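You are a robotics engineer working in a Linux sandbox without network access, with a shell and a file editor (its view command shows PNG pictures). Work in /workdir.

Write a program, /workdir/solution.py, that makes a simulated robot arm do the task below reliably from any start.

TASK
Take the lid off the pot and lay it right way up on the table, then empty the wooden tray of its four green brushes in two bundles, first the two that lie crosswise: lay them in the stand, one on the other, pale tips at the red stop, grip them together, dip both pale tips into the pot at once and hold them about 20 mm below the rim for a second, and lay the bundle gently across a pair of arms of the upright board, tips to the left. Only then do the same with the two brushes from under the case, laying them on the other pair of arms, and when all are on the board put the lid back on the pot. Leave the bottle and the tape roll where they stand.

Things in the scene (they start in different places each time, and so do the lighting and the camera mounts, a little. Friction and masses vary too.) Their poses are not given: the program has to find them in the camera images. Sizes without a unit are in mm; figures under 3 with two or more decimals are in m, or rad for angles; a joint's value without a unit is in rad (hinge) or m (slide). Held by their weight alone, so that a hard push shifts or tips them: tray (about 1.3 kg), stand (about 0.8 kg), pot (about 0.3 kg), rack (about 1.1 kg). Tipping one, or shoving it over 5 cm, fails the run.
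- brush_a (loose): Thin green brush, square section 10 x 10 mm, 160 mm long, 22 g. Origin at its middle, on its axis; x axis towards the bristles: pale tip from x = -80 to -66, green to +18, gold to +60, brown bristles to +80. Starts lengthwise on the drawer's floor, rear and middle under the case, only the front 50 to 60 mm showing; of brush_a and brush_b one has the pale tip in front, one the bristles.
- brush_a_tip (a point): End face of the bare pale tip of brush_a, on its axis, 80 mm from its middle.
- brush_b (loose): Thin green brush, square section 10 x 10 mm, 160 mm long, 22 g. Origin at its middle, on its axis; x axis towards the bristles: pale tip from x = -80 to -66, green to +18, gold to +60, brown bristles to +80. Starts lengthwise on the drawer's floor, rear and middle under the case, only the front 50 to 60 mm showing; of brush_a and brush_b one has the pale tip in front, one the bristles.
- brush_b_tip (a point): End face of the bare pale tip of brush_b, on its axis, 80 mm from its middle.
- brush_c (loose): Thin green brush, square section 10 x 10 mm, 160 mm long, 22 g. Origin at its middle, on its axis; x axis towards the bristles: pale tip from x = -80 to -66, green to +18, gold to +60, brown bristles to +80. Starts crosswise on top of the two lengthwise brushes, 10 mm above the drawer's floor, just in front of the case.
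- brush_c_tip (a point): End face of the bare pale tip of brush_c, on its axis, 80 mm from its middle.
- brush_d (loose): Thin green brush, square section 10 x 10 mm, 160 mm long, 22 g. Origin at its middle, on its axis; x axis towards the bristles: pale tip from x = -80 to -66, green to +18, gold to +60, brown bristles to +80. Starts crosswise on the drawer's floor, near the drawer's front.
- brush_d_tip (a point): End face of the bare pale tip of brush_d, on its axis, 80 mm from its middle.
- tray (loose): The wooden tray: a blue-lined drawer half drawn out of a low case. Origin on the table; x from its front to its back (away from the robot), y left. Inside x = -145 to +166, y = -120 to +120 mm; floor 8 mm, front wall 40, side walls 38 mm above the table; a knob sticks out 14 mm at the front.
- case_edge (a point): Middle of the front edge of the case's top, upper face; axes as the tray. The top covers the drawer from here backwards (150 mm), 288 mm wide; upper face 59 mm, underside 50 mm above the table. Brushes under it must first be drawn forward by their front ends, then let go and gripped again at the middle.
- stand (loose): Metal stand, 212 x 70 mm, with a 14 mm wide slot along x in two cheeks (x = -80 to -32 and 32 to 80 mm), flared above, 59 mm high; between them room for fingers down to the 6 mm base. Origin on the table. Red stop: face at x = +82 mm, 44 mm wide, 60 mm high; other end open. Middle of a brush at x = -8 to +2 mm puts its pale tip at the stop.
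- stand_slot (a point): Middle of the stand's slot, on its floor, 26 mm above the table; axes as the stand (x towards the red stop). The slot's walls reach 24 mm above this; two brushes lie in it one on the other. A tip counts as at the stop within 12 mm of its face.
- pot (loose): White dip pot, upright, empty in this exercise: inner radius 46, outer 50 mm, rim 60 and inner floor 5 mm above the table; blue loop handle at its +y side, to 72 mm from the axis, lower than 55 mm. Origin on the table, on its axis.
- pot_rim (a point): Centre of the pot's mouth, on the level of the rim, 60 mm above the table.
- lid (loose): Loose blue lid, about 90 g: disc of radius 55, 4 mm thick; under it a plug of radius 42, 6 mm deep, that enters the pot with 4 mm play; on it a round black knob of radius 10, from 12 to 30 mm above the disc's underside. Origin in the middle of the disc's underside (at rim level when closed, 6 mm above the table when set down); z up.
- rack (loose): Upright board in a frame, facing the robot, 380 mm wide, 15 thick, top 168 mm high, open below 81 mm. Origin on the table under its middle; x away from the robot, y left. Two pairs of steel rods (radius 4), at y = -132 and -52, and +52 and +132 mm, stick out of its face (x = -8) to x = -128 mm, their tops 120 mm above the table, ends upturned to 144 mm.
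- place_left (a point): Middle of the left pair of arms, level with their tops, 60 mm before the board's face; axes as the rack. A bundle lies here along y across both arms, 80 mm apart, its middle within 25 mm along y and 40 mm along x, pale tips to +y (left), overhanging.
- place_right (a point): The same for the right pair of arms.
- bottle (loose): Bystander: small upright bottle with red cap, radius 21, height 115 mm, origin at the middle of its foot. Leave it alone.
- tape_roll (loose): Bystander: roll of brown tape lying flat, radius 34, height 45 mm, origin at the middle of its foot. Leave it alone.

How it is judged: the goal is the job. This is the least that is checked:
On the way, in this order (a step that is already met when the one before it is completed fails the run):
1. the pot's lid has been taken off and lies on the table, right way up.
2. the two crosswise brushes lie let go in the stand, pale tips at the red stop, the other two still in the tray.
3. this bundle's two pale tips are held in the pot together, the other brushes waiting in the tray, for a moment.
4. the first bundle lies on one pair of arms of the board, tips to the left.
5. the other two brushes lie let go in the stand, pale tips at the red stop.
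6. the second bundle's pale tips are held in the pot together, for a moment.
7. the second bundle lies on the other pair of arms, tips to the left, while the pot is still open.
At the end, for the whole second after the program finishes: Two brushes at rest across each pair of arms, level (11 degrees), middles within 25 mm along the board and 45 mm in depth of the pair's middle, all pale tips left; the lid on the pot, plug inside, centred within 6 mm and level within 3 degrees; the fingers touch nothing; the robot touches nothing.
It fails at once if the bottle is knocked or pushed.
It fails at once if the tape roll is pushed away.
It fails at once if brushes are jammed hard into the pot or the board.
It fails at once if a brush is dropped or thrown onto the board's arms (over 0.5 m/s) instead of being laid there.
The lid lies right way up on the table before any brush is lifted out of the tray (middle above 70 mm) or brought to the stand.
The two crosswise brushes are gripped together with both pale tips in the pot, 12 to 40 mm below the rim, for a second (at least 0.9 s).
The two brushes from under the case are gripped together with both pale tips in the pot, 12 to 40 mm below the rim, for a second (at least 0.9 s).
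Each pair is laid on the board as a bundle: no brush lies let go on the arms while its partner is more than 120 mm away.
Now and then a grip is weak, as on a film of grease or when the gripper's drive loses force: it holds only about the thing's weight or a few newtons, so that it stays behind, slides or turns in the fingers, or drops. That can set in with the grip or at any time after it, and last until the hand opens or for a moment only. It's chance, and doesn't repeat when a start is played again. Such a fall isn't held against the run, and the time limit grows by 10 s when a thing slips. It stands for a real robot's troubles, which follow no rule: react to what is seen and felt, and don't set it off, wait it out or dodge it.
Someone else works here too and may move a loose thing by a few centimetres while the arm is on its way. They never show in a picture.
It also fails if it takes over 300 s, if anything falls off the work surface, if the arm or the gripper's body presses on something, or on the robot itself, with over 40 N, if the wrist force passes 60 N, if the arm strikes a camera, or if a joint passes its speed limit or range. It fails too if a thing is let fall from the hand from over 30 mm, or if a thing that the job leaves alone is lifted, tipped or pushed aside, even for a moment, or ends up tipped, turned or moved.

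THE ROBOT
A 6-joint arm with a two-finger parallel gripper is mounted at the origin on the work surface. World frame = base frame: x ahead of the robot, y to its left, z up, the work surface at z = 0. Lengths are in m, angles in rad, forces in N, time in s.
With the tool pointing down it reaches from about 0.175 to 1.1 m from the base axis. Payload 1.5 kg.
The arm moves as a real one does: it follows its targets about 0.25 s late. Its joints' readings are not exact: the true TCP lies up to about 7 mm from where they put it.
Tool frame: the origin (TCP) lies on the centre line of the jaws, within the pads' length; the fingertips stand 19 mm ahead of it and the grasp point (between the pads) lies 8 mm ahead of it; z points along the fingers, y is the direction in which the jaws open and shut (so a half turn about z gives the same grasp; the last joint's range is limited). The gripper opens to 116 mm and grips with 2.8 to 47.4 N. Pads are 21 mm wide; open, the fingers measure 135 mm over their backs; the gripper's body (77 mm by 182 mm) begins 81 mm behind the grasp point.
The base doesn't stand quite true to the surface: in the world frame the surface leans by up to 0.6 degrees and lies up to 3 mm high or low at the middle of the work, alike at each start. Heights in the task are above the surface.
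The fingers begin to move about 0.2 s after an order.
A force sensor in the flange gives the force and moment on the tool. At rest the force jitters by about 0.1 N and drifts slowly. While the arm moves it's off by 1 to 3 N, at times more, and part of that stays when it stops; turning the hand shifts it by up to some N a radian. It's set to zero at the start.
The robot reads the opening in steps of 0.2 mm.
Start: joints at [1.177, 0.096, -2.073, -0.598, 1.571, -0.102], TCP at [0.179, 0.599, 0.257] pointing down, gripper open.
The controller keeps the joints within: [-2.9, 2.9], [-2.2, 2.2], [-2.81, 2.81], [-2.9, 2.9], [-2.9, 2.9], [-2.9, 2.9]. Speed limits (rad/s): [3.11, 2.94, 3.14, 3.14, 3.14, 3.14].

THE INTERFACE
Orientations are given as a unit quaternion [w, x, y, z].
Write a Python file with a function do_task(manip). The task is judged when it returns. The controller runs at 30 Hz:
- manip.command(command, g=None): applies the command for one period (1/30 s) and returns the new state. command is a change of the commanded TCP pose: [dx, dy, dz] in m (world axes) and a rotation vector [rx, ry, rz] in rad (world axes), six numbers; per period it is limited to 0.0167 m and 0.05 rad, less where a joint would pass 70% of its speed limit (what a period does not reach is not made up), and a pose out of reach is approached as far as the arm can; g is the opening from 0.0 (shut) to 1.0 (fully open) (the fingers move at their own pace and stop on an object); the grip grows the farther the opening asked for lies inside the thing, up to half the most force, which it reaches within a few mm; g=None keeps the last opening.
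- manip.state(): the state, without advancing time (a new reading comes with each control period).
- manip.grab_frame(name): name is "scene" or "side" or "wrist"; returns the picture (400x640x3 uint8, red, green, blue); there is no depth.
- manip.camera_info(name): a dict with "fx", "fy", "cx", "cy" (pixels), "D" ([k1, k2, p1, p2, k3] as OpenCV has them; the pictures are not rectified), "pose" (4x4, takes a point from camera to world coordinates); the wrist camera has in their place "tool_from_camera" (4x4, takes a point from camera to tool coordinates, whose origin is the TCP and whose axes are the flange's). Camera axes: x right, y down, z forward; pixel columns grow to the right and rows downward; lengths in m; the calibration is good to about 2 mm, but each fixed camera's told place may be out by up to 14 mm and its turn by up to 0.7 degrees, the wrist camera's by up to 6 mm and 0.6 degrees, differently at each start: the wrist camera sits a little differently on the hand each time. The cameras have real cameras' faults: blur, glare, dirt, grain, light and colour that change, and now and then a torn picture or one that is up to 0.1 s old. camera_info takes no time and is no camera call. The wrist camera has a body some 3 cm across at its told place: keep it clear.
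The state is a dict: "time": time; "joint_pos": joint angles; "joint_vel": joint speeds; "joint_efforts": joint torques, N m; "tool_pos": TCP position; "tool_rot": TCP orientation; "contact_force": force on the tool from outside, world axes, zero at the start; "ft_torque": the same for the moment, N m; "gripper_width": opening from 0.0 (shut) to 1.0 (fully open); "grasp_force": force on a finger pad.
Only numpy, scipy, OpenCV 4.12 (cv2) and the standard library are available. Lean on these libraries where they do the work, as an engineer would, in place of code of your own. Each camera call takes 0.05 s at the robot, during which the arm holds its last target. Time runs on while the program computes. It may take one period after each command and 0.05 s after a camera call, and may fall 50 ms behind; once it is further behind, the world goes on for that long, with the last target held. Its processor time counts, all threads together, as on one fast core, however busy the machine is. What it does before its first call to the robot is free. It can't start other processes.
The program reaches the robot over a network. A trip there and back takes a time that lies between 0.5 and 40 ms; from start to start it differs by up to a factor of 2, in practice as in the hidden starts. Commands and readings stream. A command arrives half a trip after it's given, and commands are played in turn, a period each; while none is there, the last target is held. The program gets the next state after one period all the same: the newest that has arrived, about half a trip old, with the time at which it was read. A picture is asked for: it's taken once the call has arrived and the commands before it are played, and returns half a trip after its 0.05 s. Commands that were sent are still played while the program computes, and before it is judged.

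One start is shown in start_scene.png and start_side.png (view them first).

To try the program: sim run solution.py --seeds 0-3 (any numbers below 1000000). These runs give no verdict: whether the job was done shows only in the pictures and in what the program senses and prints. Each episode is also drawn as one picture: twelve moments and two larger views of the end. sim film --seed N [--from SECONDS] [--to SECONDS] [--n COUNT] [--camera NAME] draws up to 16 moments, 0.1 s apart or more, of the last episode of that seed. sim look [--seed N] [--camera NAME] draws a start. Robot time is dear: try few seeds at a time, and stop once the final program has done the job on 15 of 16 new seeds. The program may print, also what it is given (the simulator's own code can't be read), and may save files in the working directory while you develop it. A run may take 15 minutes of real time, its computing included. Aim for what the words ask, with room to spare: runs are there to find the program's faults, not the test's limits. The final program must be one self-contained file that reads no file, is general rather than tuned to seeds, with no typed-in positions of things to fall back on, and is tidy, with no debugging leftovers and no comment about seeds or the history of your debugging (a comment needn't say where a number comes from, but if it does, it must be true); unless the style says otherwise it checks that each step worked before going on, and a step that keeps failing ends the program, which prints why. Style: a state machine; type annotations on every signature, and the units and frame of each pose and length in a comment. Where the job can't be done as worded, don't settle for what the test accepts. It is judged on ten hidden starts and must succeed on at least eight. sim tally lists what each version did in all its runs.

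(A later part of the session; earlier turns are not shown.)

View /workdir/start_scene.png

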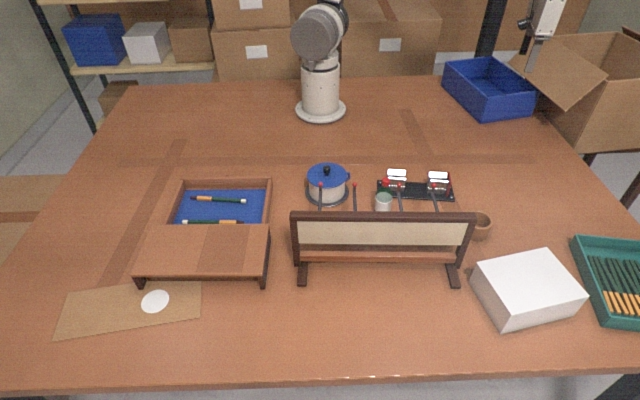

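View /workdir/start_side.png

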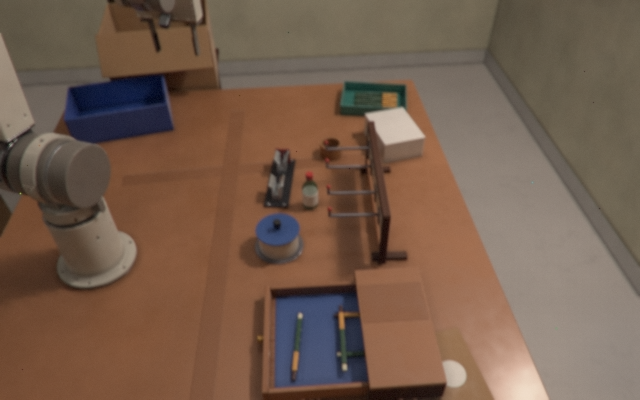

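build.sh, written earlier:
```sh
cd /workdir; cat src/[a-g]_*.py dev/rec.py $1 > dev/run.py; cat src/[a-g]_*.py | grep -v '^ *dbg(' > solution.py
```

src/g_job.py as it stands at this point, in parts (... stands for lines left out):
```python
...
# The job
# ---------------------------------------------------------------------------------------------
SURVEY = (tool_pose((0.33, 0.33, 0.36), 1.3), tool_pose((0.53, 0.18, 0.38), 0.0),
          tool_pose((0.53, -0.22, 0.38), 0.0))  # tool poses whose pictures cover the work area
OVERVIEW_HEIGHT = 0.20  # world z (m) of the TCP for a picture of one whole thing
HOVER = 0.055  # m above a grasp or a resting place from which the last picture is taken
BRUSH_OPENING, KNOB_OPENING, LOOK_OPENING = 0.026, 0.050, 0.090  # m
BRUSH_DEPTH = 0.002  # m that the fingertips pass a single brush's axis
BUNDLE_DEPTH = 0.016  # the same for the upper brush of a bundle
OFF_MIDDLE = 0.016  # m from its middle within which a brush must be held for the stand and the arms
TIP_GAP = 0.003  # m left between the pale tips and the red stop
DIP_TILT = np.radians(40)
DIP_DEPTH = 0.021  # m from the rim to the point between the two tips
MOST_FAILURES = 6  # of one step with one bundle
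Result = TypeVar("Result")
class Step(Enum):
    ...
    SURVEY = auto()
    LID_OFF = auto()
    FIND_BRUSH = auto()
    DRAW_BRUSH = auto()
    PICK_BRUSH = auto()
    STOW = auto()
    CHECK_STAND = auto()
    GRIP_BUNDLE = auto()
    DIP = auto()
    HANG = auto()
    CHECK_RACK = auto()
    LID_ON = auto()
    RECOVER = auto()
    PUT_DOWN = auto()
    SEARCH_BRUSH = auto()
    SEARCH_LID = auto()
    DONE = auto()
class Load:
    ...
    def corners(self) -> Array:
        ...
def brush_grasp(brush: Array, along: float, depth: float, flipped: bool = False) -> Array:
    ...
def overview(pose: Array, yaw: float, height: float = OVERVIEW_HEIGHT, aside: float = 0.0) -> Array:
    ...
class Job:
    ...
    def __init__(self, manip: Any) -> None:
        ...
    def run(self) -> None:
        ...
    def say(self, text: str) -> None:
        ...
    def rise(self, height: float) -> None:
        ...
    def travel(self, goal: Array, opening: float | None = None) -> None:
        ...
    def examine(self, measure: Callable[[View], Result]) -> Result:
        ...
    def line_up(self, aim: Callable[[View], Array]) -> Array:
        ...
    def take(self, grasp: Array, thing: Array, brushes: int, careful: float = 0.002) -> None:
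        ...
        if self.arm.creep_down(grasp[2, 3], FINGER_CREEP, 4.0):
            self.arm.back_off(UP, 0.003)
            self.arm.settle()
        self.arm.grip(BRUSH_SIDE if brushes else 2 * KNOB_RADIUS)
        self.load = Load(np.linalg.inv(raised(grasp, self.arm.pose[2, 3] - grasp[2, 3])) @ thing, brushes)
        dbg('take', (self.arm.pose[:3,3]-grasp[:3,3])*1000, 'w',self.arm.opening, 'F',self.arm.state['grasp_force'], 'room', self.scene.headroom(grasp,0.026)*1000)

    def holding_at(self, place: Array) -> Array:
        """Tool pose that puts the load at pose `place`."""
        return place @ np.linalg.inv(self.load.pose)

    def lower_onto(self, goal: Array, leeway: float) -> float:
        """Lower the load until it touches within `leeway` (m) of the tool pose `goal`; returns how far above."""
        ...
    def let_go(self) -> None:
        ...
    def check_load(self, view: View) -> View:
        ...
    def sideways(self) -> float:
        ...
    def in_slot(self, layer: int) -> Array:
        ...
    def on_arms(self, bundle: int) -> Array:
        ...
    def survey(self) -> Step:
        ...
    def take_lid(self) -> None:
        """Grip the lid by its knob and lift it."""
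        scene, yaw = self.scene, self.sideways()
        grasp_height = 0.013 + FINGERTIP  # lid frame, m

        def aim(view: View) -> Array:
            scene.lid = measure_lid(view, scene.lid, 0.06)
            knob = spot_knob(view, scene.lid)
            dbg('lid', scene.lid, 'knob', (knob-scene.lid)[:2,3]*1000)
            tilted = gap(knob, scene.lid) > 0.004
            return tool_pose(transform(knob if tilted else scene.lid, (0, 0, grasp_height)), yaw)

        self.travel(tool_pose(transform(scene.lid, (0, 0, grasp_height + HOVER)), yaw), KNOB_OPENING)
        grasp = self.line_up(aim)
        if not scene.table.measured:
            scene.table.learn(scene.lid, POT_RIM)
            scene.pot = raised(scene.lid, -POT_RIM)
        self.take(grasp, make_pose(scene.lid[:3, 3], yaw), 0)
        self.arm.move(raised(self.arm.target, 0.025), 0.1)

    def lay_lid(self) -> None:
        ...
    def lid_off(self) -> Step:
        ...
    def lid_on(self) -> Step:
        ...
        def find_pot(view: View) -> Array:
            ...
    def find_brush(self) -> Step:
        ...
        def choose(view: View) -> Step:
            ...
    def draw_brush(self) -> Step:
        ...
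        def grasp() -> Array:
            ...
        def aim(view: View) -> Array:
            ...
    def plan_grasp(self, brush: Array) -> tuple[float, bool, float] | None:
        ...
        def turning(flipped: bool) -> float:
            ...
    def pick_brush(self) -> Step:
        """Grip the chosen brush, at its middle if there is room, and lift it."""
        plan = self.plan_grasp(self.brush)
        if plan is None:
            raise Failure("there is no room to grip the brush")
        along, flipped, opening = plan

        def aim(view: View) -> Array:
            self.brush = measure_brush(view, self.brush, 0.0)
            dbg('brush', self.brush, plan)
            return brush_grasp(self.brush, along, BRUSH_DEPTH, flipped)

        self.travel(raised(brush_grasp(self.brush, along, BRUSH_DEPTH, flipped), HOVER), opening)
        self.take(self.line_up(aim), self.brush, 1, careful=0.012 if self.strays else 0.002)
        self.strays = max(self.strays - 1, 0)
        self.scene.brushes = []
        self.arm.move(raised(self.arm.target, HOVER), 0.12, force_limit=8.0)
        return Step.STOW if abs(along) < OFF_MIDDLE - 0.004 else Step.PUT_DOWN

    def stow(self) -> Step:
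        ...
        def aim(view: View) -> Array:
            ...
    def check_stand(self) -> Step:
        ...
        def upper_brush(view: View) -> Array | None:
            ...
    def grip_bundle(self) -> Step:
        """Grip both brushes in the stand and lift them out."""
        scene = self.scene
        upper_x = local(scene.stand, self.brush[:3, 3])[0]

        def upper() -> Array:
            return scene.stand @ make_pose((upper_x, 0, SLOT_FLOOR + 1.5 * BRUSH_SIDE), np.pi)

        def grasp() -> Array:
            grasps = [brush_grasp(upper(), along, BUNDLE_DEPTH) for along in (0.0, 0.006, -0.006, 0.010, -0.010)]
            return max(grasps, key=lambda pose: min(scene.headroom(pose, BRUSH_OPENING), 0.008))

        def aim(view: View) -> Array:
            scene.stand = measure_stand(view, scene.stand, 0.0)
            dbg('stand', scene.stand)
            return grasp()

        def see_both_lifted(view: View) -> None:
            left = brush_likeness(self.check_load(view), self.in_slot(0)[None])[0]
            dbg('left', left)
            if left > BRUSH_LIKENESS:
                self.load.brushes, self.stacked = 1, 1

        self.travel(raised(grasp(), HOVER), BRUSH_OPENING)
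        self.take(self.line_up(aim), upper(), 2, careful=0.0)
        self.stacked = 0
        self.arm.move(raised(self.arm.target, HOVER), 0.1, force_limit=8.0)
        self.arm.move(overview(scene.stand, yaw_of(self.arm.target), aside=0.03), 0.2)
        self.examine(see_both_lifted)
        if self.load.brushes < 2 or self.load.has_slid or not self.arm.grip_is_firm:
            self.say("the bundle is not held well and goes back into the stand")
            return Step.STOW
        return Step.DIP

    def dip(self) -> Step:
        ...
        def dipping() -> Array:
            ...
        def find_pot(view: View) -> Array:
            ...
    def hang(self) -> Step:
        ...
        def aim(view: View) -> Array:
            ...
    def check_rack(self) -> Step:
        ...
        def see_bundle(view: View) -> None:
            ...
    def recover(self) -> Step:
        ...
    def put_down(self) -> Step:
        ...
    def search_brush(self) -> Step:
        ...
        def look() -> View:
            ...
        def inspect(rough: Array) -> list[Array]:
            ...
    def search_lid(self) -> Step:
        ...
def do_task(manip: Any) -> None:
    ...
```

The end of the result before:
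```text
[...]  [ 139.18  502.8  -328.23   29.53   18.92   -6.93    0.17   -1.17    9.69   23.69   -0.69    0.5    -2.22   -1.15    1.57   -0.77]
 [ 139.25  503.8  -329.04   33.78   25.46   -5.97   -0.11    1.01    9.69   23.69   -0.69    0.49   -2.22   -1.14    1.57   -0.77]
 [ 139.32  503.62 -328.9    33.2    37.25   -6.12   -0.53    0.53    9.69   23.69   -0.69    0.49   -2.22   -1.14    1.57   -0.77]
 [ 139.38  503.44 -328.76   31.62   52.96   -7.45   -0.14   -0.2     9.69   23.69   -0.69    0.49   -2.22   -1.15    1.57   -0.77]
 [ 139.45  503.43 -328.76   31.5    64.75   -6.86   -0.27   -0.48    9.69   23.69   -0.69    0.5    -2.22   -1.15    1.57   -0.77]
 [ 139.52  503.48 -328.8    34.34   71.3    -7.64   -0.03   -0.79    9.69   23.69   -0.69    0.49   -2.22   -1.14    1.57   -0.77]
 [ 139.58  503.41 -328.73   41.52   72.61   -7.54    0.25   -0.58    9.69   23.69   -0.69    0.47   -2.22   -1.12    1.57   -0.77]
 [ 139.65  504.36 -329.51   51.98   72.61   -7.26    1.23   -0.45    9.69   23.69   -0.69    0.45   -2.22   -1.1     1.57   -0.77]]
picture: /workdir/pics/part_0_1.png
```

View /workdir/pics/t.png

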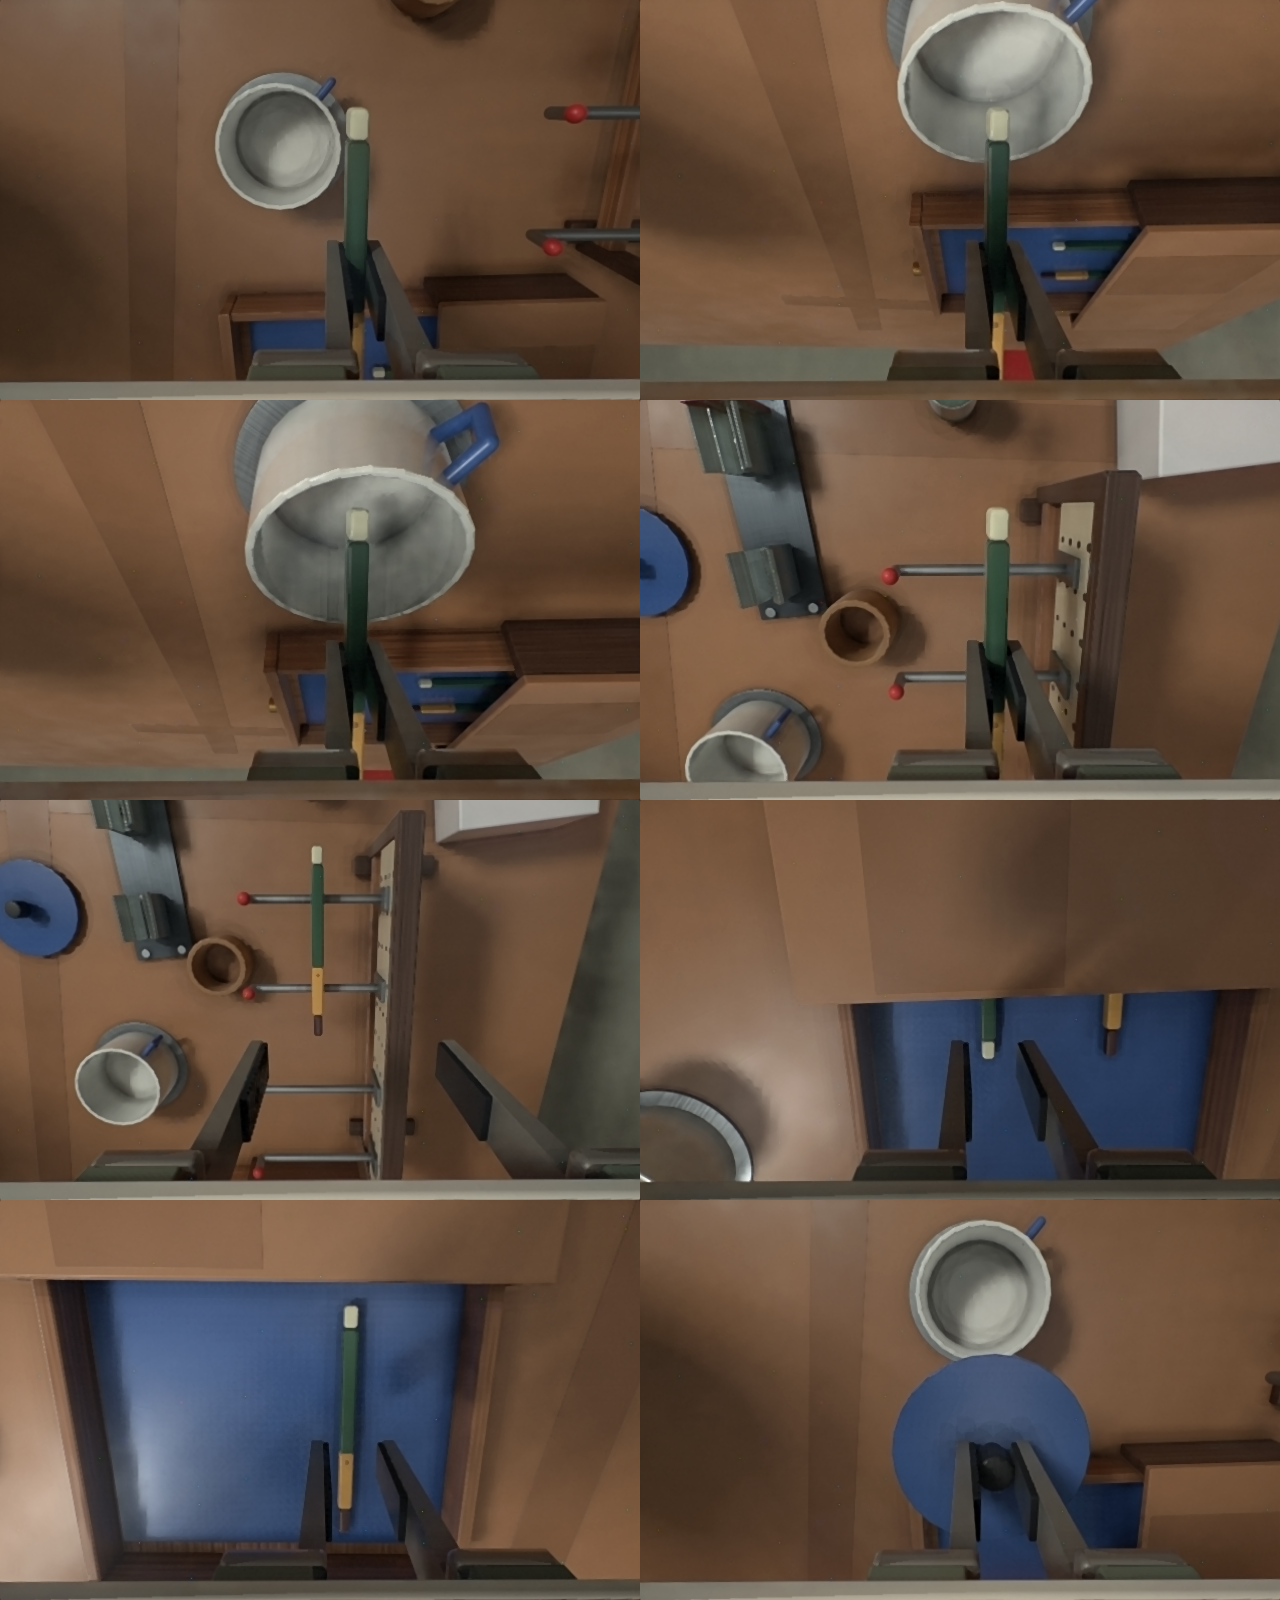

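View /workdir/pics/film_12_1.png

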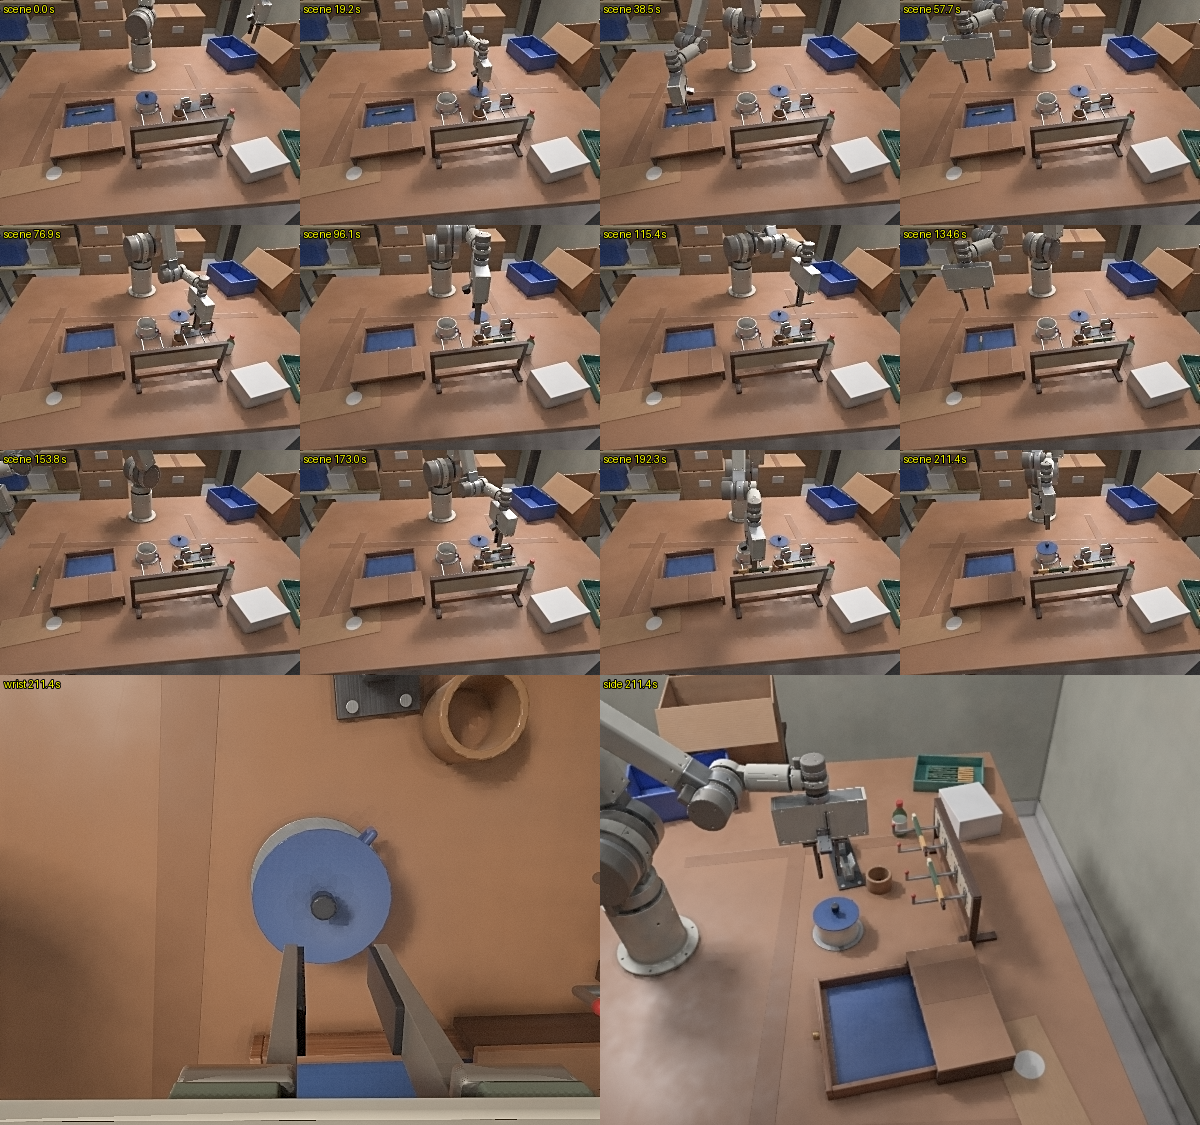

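```bash
cd /workdir && python3 - <<'EOF'
s=open('src/g_job.py').read()
s=s.replace("BRUSH_DEPTH = 0.002 ","BRUSH_DEPTH = 0.0005 ")
s=s.replace('''    def holding_at(''','''    def lift(self, height: float) -> None:
        """Lift the load by `height` (m); if the grip feels weak, put it back."""
        start = self.arm.target
        self.arm.move(raised(start, height), 0.11, force_limit=20.0)
        if not self.arm.grip_is_firm:
            self.arm.move(raised(start, 0.002), 0.07, force_limit=7.0)
            self.arm.settle()
            self.let_go()
            raise Failure("the grip has gone weak")

    def holding_at(''')
s=s.replace("        self.arm.move(raised(self.arm.target, 0.025), 0.1)\n","        self.lift(0.025)\n")
s=s.replace("        self.arm.move(raised(self.arm.target, HOVER), 0.12, force_limit=8.0)\n","        self.lift(HOVER)\n")
s=s.replace("        self.arm.move(raised(self.arm.target, HOVER), 0.1, force_limit=8.0)\n","        self.lift(HOVER)\n")
open('src/g_job.py','w').write(s)
EOF
cat > dev/touch.py <<'EOF'
_take=Job.take
def take(self,grasp,thing,brushes,careful=0.002):
    if brushes==1 and self.bundles_done==0 and self.stacked==1 or brushes==1 and self.bundles_done==1 and self.stacked==1:
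        self.arm.move(raised(grasp,0.002),0.12);self.arm.settle()
        hit=self.arm.creep_down(grasp[2,3]-0.009,0.003,2.0)
        z=self.arm.pose[2,3]-FINGERTIP
        dbg('FLOOR',hit,'touch-brush',(z-(thing[2,3]-.005))*1000,'touch-plane',(z-self.scene.table.height(grasp[:3,3])-.008)*1000)
        self.arm.back_off(UP,0.004)
    _take(self,grasp,thing,brushes,careful)
Job.take=take
EOF
sh dev/build.sh dev/touch.py; time sim run dev/run.py --seeds 2-5 > logs1.txt; grep -v -E "^ +v[0-9]+ (stand|held|left|take|brush|end|tray) " logs1.txt | grep -v -E "s  (FIND|PICK|STOW|CHECK|DRAW|GRIP|DIP|HANG)[A-Z_]*$"
```

```text
seed 2: ran (170.62 s, 2.43 s of it while the program computed)
  peaks (forces smoothed over 0.04 s; joint_speed as a share of its limit): {'wrist_N': 10.11, 'joint_speed': 0.45}; upsets: ['stand was moved 19 mm at 32.8 s']
  printed:
    /workdir/data/r_220232892.pkl
       0.0 s  SURVEY
              v2 scene (540.0 -300.0 0.0 y-5.0 p0.0) (436.0 24.0 0.0 y80.0 p-0.0) (454.0 246.0 0.0 y0.0 p-0.0) (717.0 111.0 0.0 y0.0 p-0.0) None
       6.3 s  LID_OFF
              v3 lid (453.2 245.0 52.6 y0.0 p-0.0) knob [0. 0.]
              v4 load [-0.4 -0.2 -0.7]
              v4 touch [0.2 0.8 0.1]
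              v5 lid (474.4 411.3 -2.0 y0.0 p-0.0) (474.0 410.0 -2.1 y90.0 p-0.0)
              v9 touch [0.1 0.5 1.1]
              v12 FLOOR True touch-brush 1.919 touch-plane 1.996
              v13 touch [0.3 0.7 0.4]
              v17 pot (453.0 246.2 -7.4 y0.0 p-0.0) 1.241 0.9384 [-0.2  1.1  0. ]
              v18 pot (454.0 244.2 -7.4 y0.0 p-0.0) 1.089 0.8731 [ 1. -2.  0.]
      74.3 s  the tips are 16 and 24 mm below the rim
              v20 rack (719.6 105.6 -7.6 y-1.9 p-0.0) -0.005769
              v20 touch [ 0.48   0.477 -0.007]
              v21 hung [-1.8  0.4  2.3]
              v26 touch [-0.434  0.38  -0.446]
              v29 FLOOR True touch-brush 2.102 touch-plane 2.362
     119.1 s  DRAW_BRUSH failed: the arm cannot reach the pose
     119.1 s  RECOVER
              v31 FLOOR True touch-brush 2.106 touch-plane 2.364
     129.2 s  DRAW_BRUSH failed: the arm cannot reach the pose
     129.2 s  RECOVER
              v33 FLOOR True touch-brush 2.102 touch-plane 2.368
     139.2 s  DRAW_BRUSH failed: the arm cannot reach the pose
     139.2 s  RECOVER
              v35 FLOOR True touch-brush 2.105 touch-plane 2.366
     149.3 s  DRAW_BRUSH failed: the arm cannot reach the pose
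     149.3 s  RECOVER
              v37 FLOOR True touch-brush 2.102 touch-plane 2.364
     159.2 s  DRAW_BRUSH failed: the arm cannot reach the pose
     159.2 s  RECOVER
              v39 FLOOR True touch-brush 2.103 touch-plane 2.365
     169.3 s  DRAW_BRUSH failed: the arm cannot reach the pose
     169.3 s  giving up: DRAW_BRUSH has failed 6 times, the last time as the arm cannot reach the pose
seed 3: ran (177.12 s, 2.33 s of it while the program computed)
  peaks (forces smoothed over 0.04 s; joint_speed as a share of its limit): {'wrist_N': 10.18, 'joint_speed': 0.58}; upsets: ['stand was moved 25 mm at 8.8 s']
  printed:
    /workdir/data/r_220232887.pkl
       0.0 s  SURVEY
              v2 scene (524.0 -312.0 0.0 y0.0 p-0.0) (436.0 248.0 0.0 y100.0 p-0.0) (460.0 -12.0 0.0 y0.0 p-0.0) (716.9 115.5 0.0 y2.0 p-0.0) (538.0 154.0 0.0 y0.0 p-0.0)
       6.4 s  LID_OFF
              v3 lid (459.4 -13.8 54.4 y0.0 p-0.0) knob [-1.  0.]
              v4 load [-0.8  0.1 -0.1]
              v4 touch [ 0.3  0.5 -1.8]
              v5 lid (282.2 226.4 -2.0 y0.0 p-0.0) (282.0 226.0 0.5 y92.0 p-0.0)
              v9 touch [-0.6  0.1  0. ]
              v12 FLOOR True touch-brush 0.5863 touch-plane 1.254
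              v13 touch [0.1 0.7 1.7]
              v17 pot (459.6 -12.8 -5.6 y0.0 p-0.0) 1.332 0.958 [0.2 1.  0. ]
              v18 pot (460.2 -14.8 -5.6 y0.0 p-0.0) 1.114 0.8099 [ 0.5 -1.9  0. ]
      75.8 s  the tips are 16 and 24 mm below the rim
      80.1 s  looking again: the board's arms are not to be seen
              v21 rack (719.3 111.6 -9.0 y0.8 p-0.0) -0.00605
              v21 touch [ 1.  -0.4  2.3]
              v22 hung [-0.3  1.1  3.1]
              v27 touch [ 0.4 -0.8  0.2]
              v30 FLOOR True touch-brush 1.733 touch-plane 1.307
     125.2 s  DRAW_BRUSH failed: the arm cannot reach the pose
     125.2 s  RECOVER
              v32 FLOOR True touch-brush 1.704 touch-plane 1.273
     135.3 s  DRAW_BRUSH failed: the arm cannot reach the pose
     135.3 s  RECOVER
              v34 FLOOR True touch-brush 1.694 touch-plane 1.268
     145.4 s  DRAW_BRUSH failed: the arm cannot reach the pose
     145.4 s  RECOVER
              v36 FLOOR True touch-brush 1.695 touch-plane 1.267
     155.5 s  DRAW_BRUSH failed: the arm cannot reach the pose
     155.5 s  RECOVER
              v38 FLOOR True touch-brush 1.695 touch-plane 1.264
     165.7 s  DRAW_BRUSH failed: the arm cannot reach the pose
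     165.7 s  RECOVER
              v40 FLOOR True touch-brush 1.687 touch-plane 1.26
     175.8 s  DRAW_BRUSH failed: the arm cannot reach the pose
     175.8 s  giving up: DRAW_BRUSH has failed 6 times, the last time as the arm cannot reach the pose
seed 4: ran (100.66 s, 1.81 s of it while the program computed)
  peaks (forces smoothed over 0.04 s; joint_speed as a share of its limit): {'wrist_N': 8.94, 'joint_speed': 0.46}
  printed:
    /workdir/data/r_220232585.pkl
       0.0 s  SURVEY
              v2 scene (576.0 -296.0 0.0 y-5.0 p0.0) (456.0 8.0 0.0 y90.0 p-0.0) (430.0 250.0 0.0 y0.0 p-0.0) (728.7 86.9 0.0 y4.0 p-0.0) (542.0 152.0 0.0 y0.0 p-0.0)
       6.3 s  LID_OFF
              v3 lid (429.3 246.4 51.9 y0.0 p-0.0) knob [ 1. -2.]
              v4 load [-0.3 -0.1 -0.8]
              v4 touch [0.2 0.9 0.1]
              v5 lid (422.3 426.8 -3.6 y0.0 p-0.0) (422.0 426.0 -2.9 y94.0 p-0.0)
              v8 touch [-0.3  0.4  0.5]
              v11 FLOOR True touch-brush 1.527 touch-plane 1.84
              v12 touch [0.3 0.4 1.2]
              v16 pot (428.5 247.2 -8.1 y0.0 p-0.0) 1.353 0.7643 [-0.8  0.7  0. ]
              v17 pot (430.1 245.0 -8.1 y0.0 p-0.0) 0.9586 0.622 [ 1.6 -2.2  0. ]
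      71.5 s  the tips are 16 and 24 mm below the rim
      75.1 s  looking again: the board's arms are not to be seen
      76.4 s  looking again: the board's arms are not to be seen
      77.8 s  HANG failed: the board's arms are not to be seen
      77.8 s  RECOVER
      79.4 s  looking again: the board's arms are not to be seen
      80.7 s  looking again: the board's arms are not to be seen
      82.2 s  HANG failed: the board's arms are not to be seen
      82.2 s  RECOVER
      83.7 s  looking again: the board's arms are not to be seen
      85.0 s  looking again: the board's arms are not to be seen
      86.4 s  HANG failed: the board's arms are not to be seen
      86.4 s  RECOVER
      88.0 s  looking again: the board's arms are not to be seen
      89.3 s  looking again: the board's arms are not to be seen
      90.7 s  HANG failed: the board's arms are not to be seen
      90.7 s  RECOVER
      92.3 s  looking again: the board's arms are not to be seen
      93.6 s  looking again: the board's arms are not to be seen
      95.0 s  HANG failed: the board's arms are not to be seen
      95.0 s  RECOVER
      96.5 s  looking again: the board's arms are not to be seen
      97.8 s  looking again: the board's arms are not to be seen
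      99.3 s  HANG failed: the board's arms are not to be seen
      99.3 s  giving up: HANG has failed 6 times, the last time as the board's arms are not to be seen
seed 5: stopped at 111.81 s: the force at the wrist passed 60 N (111.81 s, 2.13 s of it while the program computed)
  peaks (forces smoothed over 0.04 s; joint_speed as a share of its limit): {'wrist_N': 60.38, 'joint_speed': 0.59}
  printed:
    /workdir/data/r_220232600.pkl
       0.0 s  SURVEY
              v2 scene (568.0 -280.0 0.0 y-5.0 p0.0) (448.0 232.0 0.0 y90.0 p-0.0) (422.0 24.0 0.0 y0.0 p-0.0) (713.9 79.5 0.0 y-2.0 p-0.0) (618.0 354.0 0.0 y0.0 p-0.0)
       6.4 s  LID_OFF
              v3 lid (420.8 21.4 53.9 y0.0 p-0.0) knob [ 0. -1.]
              v4 load [-0.4 -0.2 -1. ]
              v4 touch [ 0.4  0.6 -0.1]
              v5 lid (303.0 198.8 -1.9 y0.0 p-0.0) (302.0 198.0 -0.2 y88.0 p-0.0)
              v8 touch [-0.3  0.2  1. ]
              v11 FLOOR True touch-brush 1.3 touch-plane 1.4
              v12 touch [0.2 0.8 0.7]
              v16 pot (420.6 22.5 -6.1 y0.0 p-0.0) 1.388 0.8723 [-0.2  1.2  0. ]
              v17 pot (421.7 20.0 -6.1 y0.0 p-0.0) 1.072 0.8938 [ 1.1 -2.5  0. ]
      74.3 s  the tips are 16 and 24 mm below the rim
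              v19 rack (711.5 75.6 -8.0 y-3.6 p-0.0) -0.00448
              v19 touch [0.4 0.5 1.5]
              v20 hung [-1.3  0.2  2.5]
     107.7 s  STOW failed: the hand has run into something
     107.7 s  RECOVER
     111.8 s  STOW failed: the hand has run into something
     111.8 s  RECOVER
seed 2 drawn, picture: /workdir/pics/film_16_2.png
seed 3 drawn, picture: /workdir/pics/film_16_3.png
seed 4 drawn, picture: /workdir/pics/film_16_4.png
seed 5 drawn, picture: /workdir/pics/film_16_5.png
4 run

real	4m9.771s
user	0m0.035s
sys	0m0.004s
```

```bash
cd /workdir && sed -n '/^seed 5/,$p' logs1.txt | sed -n '/ 8[0-9].[0-9] s/,$p' | head -40; sed -n '/^seed 2/,/^seed 3/p' logs1.txt | grep -B8 -m1 -A3 "cannot reach"; ls data; python3 -c "
exec(open('dev/ld.py').read())
np.set_printoptions(precision=2,suppress=True,linewidth=200)
V,L=load(232892)
for a,b in ((112.5,119.2),):
  m=(L[:,0]>a)&(L[:,0]<b)
  print(np.c_[L[m][:,0],L[m][:,1:7]*1000,L[m][:,7:]][::6])
V4,L=load(232585)
show([V[29],V4[19],cue(V4[19],('red','green','grey')),V4[20]])
"; sim film --seed 5 --from 104 --to 111.8 --n 12 --camera side
```

View /workdir/pics/t.png

```text
      81.9 s  CHECK_RACK
              v20 hung [-1.3  0.2  2.5]
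      83.7 s  FIND_BRUSH
              v21 tray (570.2 -284.3 -2.7 y-3.7 p-0.0)
      86.0 s  DRAW_BRUSH
              v22 end (543.3 -327.8 10.3 y-3.7 p0.0) [-24.  -45.1  13. ]
              v22 take [-0.4  0.7 -0.7] w 0.009688 F 23.66 room 4.5
      93.2 s  FIND_BRUSH
              v23 tray (570.1 -284.4 -2.7 y-3.6 p-0.0) (513.8 -326.3 9.3 y-4.3 p0.0) 1
      95.2 s  PICK_BRUSH
              v24 brush (514.5 -325.6 9.3 y-5.5 p0.0) (-2.7755575615628914e-17, True, 0.026)
              v24 take [ 0.2  0.5 -0.6] w 0.009688 F 23.69 room 3.508
     100.6 s  STOW
              v25 held -0.2996 -0.1821 1
              v25 stand (450.3 222.0 -6.8 y93.8 p-0.0)
              v26 held 0.0519 -0.62 1
              v26 stand (450.7 214.8 -6.8 y93.8 p-0.0)
              v27 held 0.01722 -0.4967 1
              v27 stand (451.1 208.4 -6.7 y93.7 p-0.0)
     107.7 s  STOW failed: the hand has run into something
     107.7 s  RECOVER
     108.2 s  STOW
              v28 held -0.05016 -0.2252 1
              v28 stand (451.4 200.6 -6.7 y93.7 p-0.0)
              v29 held 0.3556 -0.4028 1
              v29 stand (451.5 200.5 -6.6 y93.7 p-0.0)
     111.8 s  STOW failed: the hand has run into something
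     111.8 s  RECOVER
seed 2 drawn, picture: /workdir/pics/film_16_2.png
seed 3 drawn, picture: /workdir/pics/film_16_3.png
seed 4 drawn, picture: /workdir/pics/film_16_4.png
seed 5 drawn, picture: /workdir/pics/film_16_5.png
4 run
              v26 touch [-0.434  0.38  -0.446]
     107.8 s  CHECK_STAND
              v27 stand (450.8 13.5 -6.0 y85.1 p-0.0) brush [-0.3  0.1 33.4] 0.6667
     109.7 s  FIND_BRUSH
              v28 tray (538.6 -309.0 -3.9 y-5.8 p-0.0)
     112.3 s  DRAW_BRUSH
              v29 end (520.8 -257.4 9.1 y-9.8 p0.0) [-22.9  49.5  13. ]
              v29 FLOOR True touch-brush 2.102 touch-plane 2.362
     119.1 s  DRAW_BRUSH failed: the arm cannot reach the pose
     119.1 s  RECOVER
     120.1 s  FIND_BRUSH
              v30 tray (539.3 -309.8 -3.9 y-6.0 p-0.0)
p3_218376790.pkl
p3_218378126.pkl
p3_218380916.pkl
p3_218381651.pkl
p3_218397552.pkl
p3_218399371.pkl
probe1.pkl
probe2.pkl
r_219322844.pkl
r_219532639.pkl
r_219900402.pkl
r_220232585.pkl
r_220232600.pkl
r_220232887.pkl
r_220232892.pkl
[[ 112.64  437.19 -317.79  220.79  438.57 -317.41  219.36   -2.85   -0.57   -0.36   90.04    0.     -0.75   -0.02   -2.29   -0.7     1.57   -0.64]
 [ 112.84  438.08 -317.78  219.41  480.37 -295.3   202.     -3.58   -1.52    0.7    90.04    0.     -0.75   -0.02   -2.29   -0.7     1.57   -0.63]
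 [ 113.04  465.94 -304.34  207.74  536.09 -265.81  178.86   -3.31   -2.13    0.62   69.34    0.     -0.69    0.04   -2.26   -0.73    1.57   -0.55]
 [ 113.24  512.93 -279.92  187.39  545.38 -260.89  167.08   -2.48   -0.7     0.08   43.31    0.     -0.61    0.13   -2.22   -0.77    1.57   -0.43]
 [ 113.44  537.25 -267.08  171.71  545.38 -260.89  119.54   -2.37   -0.29    1.54   26.6     0.     -0.57    0.19   -2.19   -0.81    1.57   -0.37]
 [ 113.64  547.74 -266.39  140.24  545.38 -260.89   83.88   -3.01   -1.29    1.1    26.03    0.     -0.56    0.26   -2.19   -0.9     1.57   -0.35]
 [ 113.84  548.1  -265.3   101.9   545.38 -260.89   82.56   -2.99   -1.53    0.07   26.03    0.     -0.56    0.34   -2.2    -0.98    1.57   -0.35]
 [ 114.04  546.82 -262.97   88.64  545.38 -260.89   82.56   -3.31   -1.36   -0.11   26.03    0.     -0.55    0.37   -2.21   -1.01    1.57   -0.35]
 [ 114.24  546.34 -261.35   85.72  545.38 -260.89   82.56   -2.83   -1.23    0.31   26.03    0.     -0.55    0.37   -2.21   -1.02    1.57   -0.35]
 [ 114.69  545.63 -260.55   83.56  543.48 -261.06   82.56   -2.77   -1.4    -0.05   26.03    0.     -0.55    0.38   -2.21   -1.02    1.57   -0.35]
 [ 114.89  544.63 -259.93   82.8   542.52 -261.14   74.45   -2.68   -1.28   -0.01   26.03    0.     -0.55    0.38   -2.22   -1.02    1.57   -0.36]
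 [ 115.09  544.25 -259.7    77.98  542.52 -261.14   52.28   -2.34   -0.68    0.83   26.03    0.     -0.55    0.39   -2.22   -1.04    1.57   -0.38]
 [ 115.29  543.63 -259.32   59.59  542.52 -261.14   32.81   -2.95   -1.      0.39   26.03    0.     -0.55    0.43   -2.22   -1.08    1.57   -0.38]
 [ 115.49  542.23 -258.68   39.59  542.52 -261.14   29.56   -2.35   -1.1     0.13   26.03    0.     -0.55    0.47   -2.22   -1.12    1.57   -0.38]
 [ 115.69  541.33 -259.49   31.65  542.52 -261.14   29.56   -3.03   -1.86    0.12   26.03    0.     -0.55    0.49   -2.22   -1.14    1.57   -0.38]
 [ 115.89  541.43 -259.96   30.5   542.52 -261.14   29.56   -3.25   -1.19    0.25   26.03    0.     -0.55    0.5    -2.22   -1.15    1.57   -0.38]
 [ 116.09  541.33 -259.94   29.83  542.52 -261.14   28.96   -3.17   -1.65    0.28   26.03    0.     -0.55    0.5    -2.22   -1.15    1.57   -0.38]
 [ 116.29  541.26 -259.9    29.12  542.52 -261.14   28.36   -3.26   -1.1     0.33   26.03    0.     -0.55    0.5    -2.22   -1.15    1.57   -0.38]
 [ 116.49  542.49 -260.66   29.28  542.52 -261.14   27.76   -3.3    -0.95    0.2    26.03    0.     -0.55    0.5    -2.22   -1.15    1.57   -0.38]
 [ 116.69  542.56 -260.7    28.71  542.52 -261.14   27.16   -3.18   -0.92    0.37   26.03    0.     -0.55    0.5    -2.22   -1.15    1.57   -0.38]
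 [ 116.89  542.62 -260.74   28.15  542.52 -261.14   26.56   -3.01   -1.26    0.18   26.03    0.     -0.55    0.5    -2.22   -1.15    1.57   -0.38]
 [ 117.09  542.65 -260.76   27.56  542.52 -261.14   25.96   -3.04   -1.22    0.23   26.03    0.     -0.55    0.51   -2.22   -1.15    1.57   -0.38]
 [ 117.29  542.65 -260.76   26.97  542.52 -261.14   25.36   -3.13   -1.01    0.16   26.03    0.     -0.55    0.51   -2.22   -1.15    1.57   -0.38]
 [ 117.49  542.65 -260.76   26.37  542.52 -261.14   24.76   -3.03   -0.98    0.39   26.03    0.     -0.55    0.51   -2.22   -1.16    1.57   -0.38]
 [ 117.69  542.66 -260.76   25.77  542.52 -261.14   24.16   -3.1    -1.01    0.58   26.03    0.     -0.55    0.51   -2.22   -1.16    1.57   -0.38]
 [ 117.89  542.66 -260.77   25.18  542.52 -261.14   23.56   -4.65    0.      3.2    26.03    1.6    -0.55    0.51   -2.22   -1.16    1.57   -0.38]
 [ 118.09  542.75 -260.81   25.17  542.52 -261.14   29.56   -6.82    1.42    6.54   26.03    3.29   -0.55    0.51   -2.22   -1.16    1.57   -0.38]
 [ 118.29  542.8  -260.85   26.33  542.62 -261.03   27.96   -3.21   -0.75   -0.03   26.03    0.     -0.55    0.51   -2.22   -1.16    1.57   -0.38]
 [ 118.49  543.09 -260.93   31.09  542.52 -261.14   29.56   -2.77   -1.24   -0.45   26.03    0.     -0.55    0.5    -2.22   -1.14    1.57   -0.38]
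 [ 118.69  543.37 -261.1    34.44  542.52 -261.14   29.56   -2.87   -1.41    0.05   26.03    0.     -0.55    0.49   -2.22   -1.14    1.57   -0.38]
 [ 118.89  542.99 -261.38   34.77  542.8  -261.11   31.49   -2.71   -1.01   -0.13   26.03    0.     -0.56    0.49   -2.22   -1.14    1.57   -0.38]
 [ 119.09  542.89 -261.57   34.76  542.52 -261.14   29.56   -2.63   -0.85   -0.36   26.03    0.     -0.56    0.49   -2.22   -1.14    1.57   -0.38]]
picture: /workdir/pics/part_1_5.png
```

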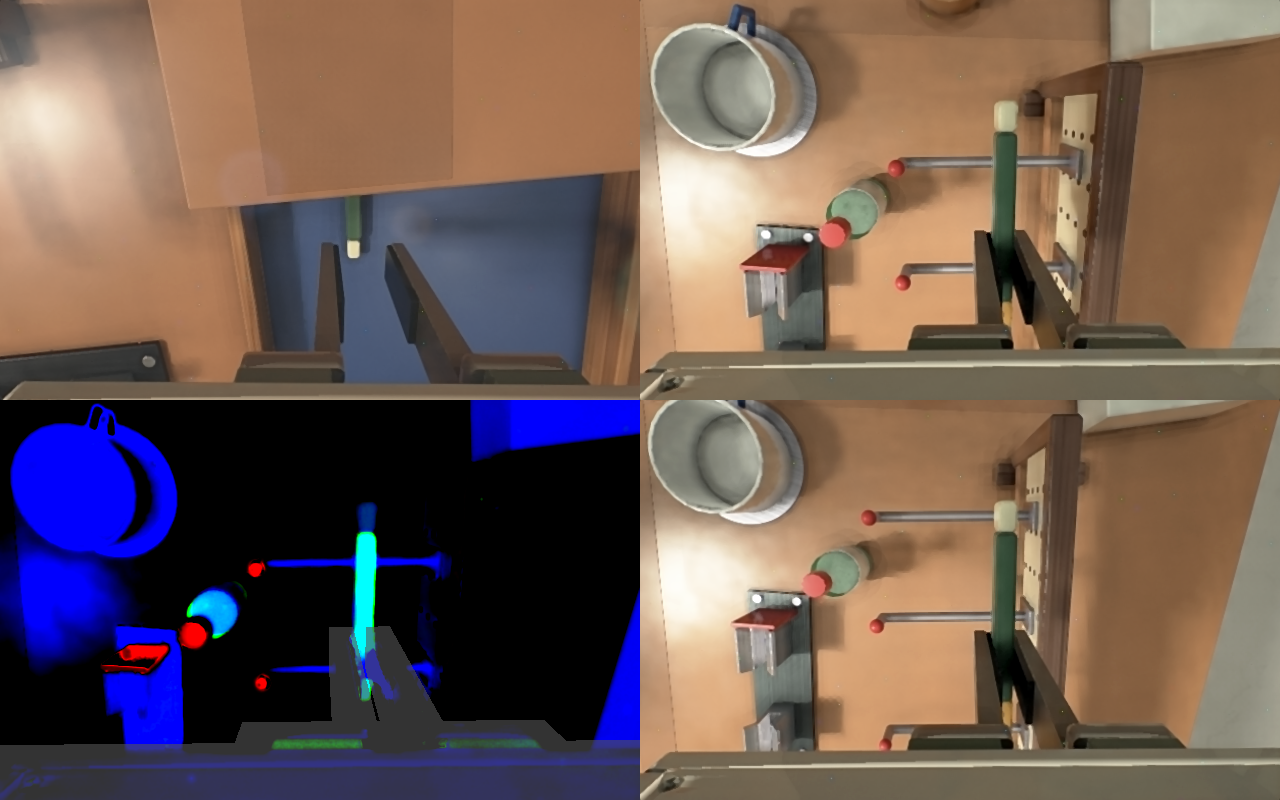

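```bash
cd /workdir && python3 -c "
exec(open('dev/ld.py').read())
np.set_printoptions(precision=2,suppress=True,linewidth=200)
V,L=load(232600)
for a,b in ((106.5,107.9),(110.9,112)):
  m=(L[:,0]>a)&(L[:,0]<b)
  print(np.c_[L[m][:,0],L[m][:,3]*1000,L[m][:,6]*1000,L[m][:,7:12]][::2])
show([V[25],cue(V[25],('red','green','grey')),V[27],V[29]])
"; grep -n "stand (" logs1.txt | tail -12
```

View /workdir/pics/t.png

```text
[[106.64  98.01  97.13   3.42  -6.28  -0.12   9.69  23.69]
 [106.78  98.    97.15   3.52  -6.07  -0.09   9.69  23.69]
 [106.84  98.01  97.17   3.63  -5.92  -0.43   9.69  23.69]
 [106.91  98.01  96.85   3.6   -6.28  -0.25   9.69  23.69]
 [106.97  97.97  95.23   3.77  -6.07  -0.47   9.69  23.69]
 [107.04  97.84  92.31   3.76  -6.25  -0.11   9.69  23.69]
 [107.11  97.61  88.09   3.66  -6.26  -0.34   9.69  23.69]
 [107.17  97.95  83.54   3.19  -6.49  -0.03   9.69  23.69]
 [107.24  97.63  79.     3.56  -6.39   0.17   9.69  23.69]
 [107.31  95.11  74.45   3.8   -6.46   0.15   9.69  23.69]
 [107.38  90.84  69.9    3.77  -6.4    0.26   9.69  23.69]
 [107.44  85.84  65.36   3.72  -6.21   0.03   9.69  23.69]
 [107.51  80.79  60.81   3.32  -6.23  -0.33   9.69  23.69]
 [107.58  75.96  56.27   3.33  -6.88  -0.36   9.69  23.69]
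 [107.64  71.33  52.05   3.39  -6.31   0.07   9.69  23.69]
 [107.71  67.55  63.84   4.24  -1.74   4.11   9.69  25.5 ]
 [107.78  62.59  78.57   3.44  -6.44  -0.22   9.69  23.8 ]
 [107.84  59.83  85.12   2.79  -5.63  -1.96   9.69  24.28]]
[[110.93  97.93  96.95   3.06  -6.25  -0.26   9.69  23.69]
 [111.    97.94  95.32   3.16  -6.48  -0.51   9.69  23.69]
 [111.07  97.97  92.4    3.19  -6.53  -0.45   9.69  23.69]
 [111.13  98.33  88.18   3.    -6.61  -0.56   9.69  23.69]
 [111.2   98.82  83.63   3.04  -6.54  -0.12   9.69  23.69]
 [111.27  98.07  79.09   3.38  -6.2   -0.14   9.69  23.69]
 [111.33  95.2   74.54   3.91  -6.9   -0.32   9.69  23.69]
 [111.4   90.66  70.     3.8   -6.43  -0.32   9.69  23.69]
 [111.47  85.56  65.45   2.98  -6.96  -0.25   9.69  23.69]
 [111.53  80.59  60.91   3.65  -6.69   0.11   9.69  23.69]
 [111.6   75.88  56.36   2.8   -7.21   0.89   9.69  23.69]
 [111.67  71.36  52.14   3.78  -6.68   0.57   9.69  23.69]
 [111.73  69.03  64.04  -5.86  -9.25  44.25   9.69  47.09]
 [111.77  68.78  77.56  -7.72 -10.14  55.97   9.69  53.2 ]]
263:              v13 stand (457.7 8.9 -6.0 y89.1 p-0.0) brush [-0.1  0.4 42.3] 1
265:              v14 stand (457.9 8.4 -6.0 y89.0 p-0.0)
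343:              v8 stand (449.8 230.2 -7.7 y93.2 p-0.0)
346:              v9 stand (449.4 230.7 -6.7 y93.3 p-0.0) brush [-0.4  0.4 32.1] 1
355:              v12 stand (449.8 230.2 -7.1 y93.3 p-0.0)
358:              v13 stand (449.5 230.8 -6.5 y93.3 p-0.0) brush [ 0.2  0.  41.4] 1
360:              v14 stand (449.9 230.1 -6.5 y93.3 p-0.0)
389:              v25 stand (450.3 222.0 -6.8 y93.8 p-0.0)
391:              v26 stand (450.7 214.8 -6.8 y93.8 p-0.0)
393:              v27 stand (451.1 208.4 -6.7 y93.7 p-0.0)
398:              v28 stand (451.4 200.6 -6.7 y93.7 p-0.0)
400:              v29 stand (451.5 200.5 -6.6 y93.7 p-0.0)
```

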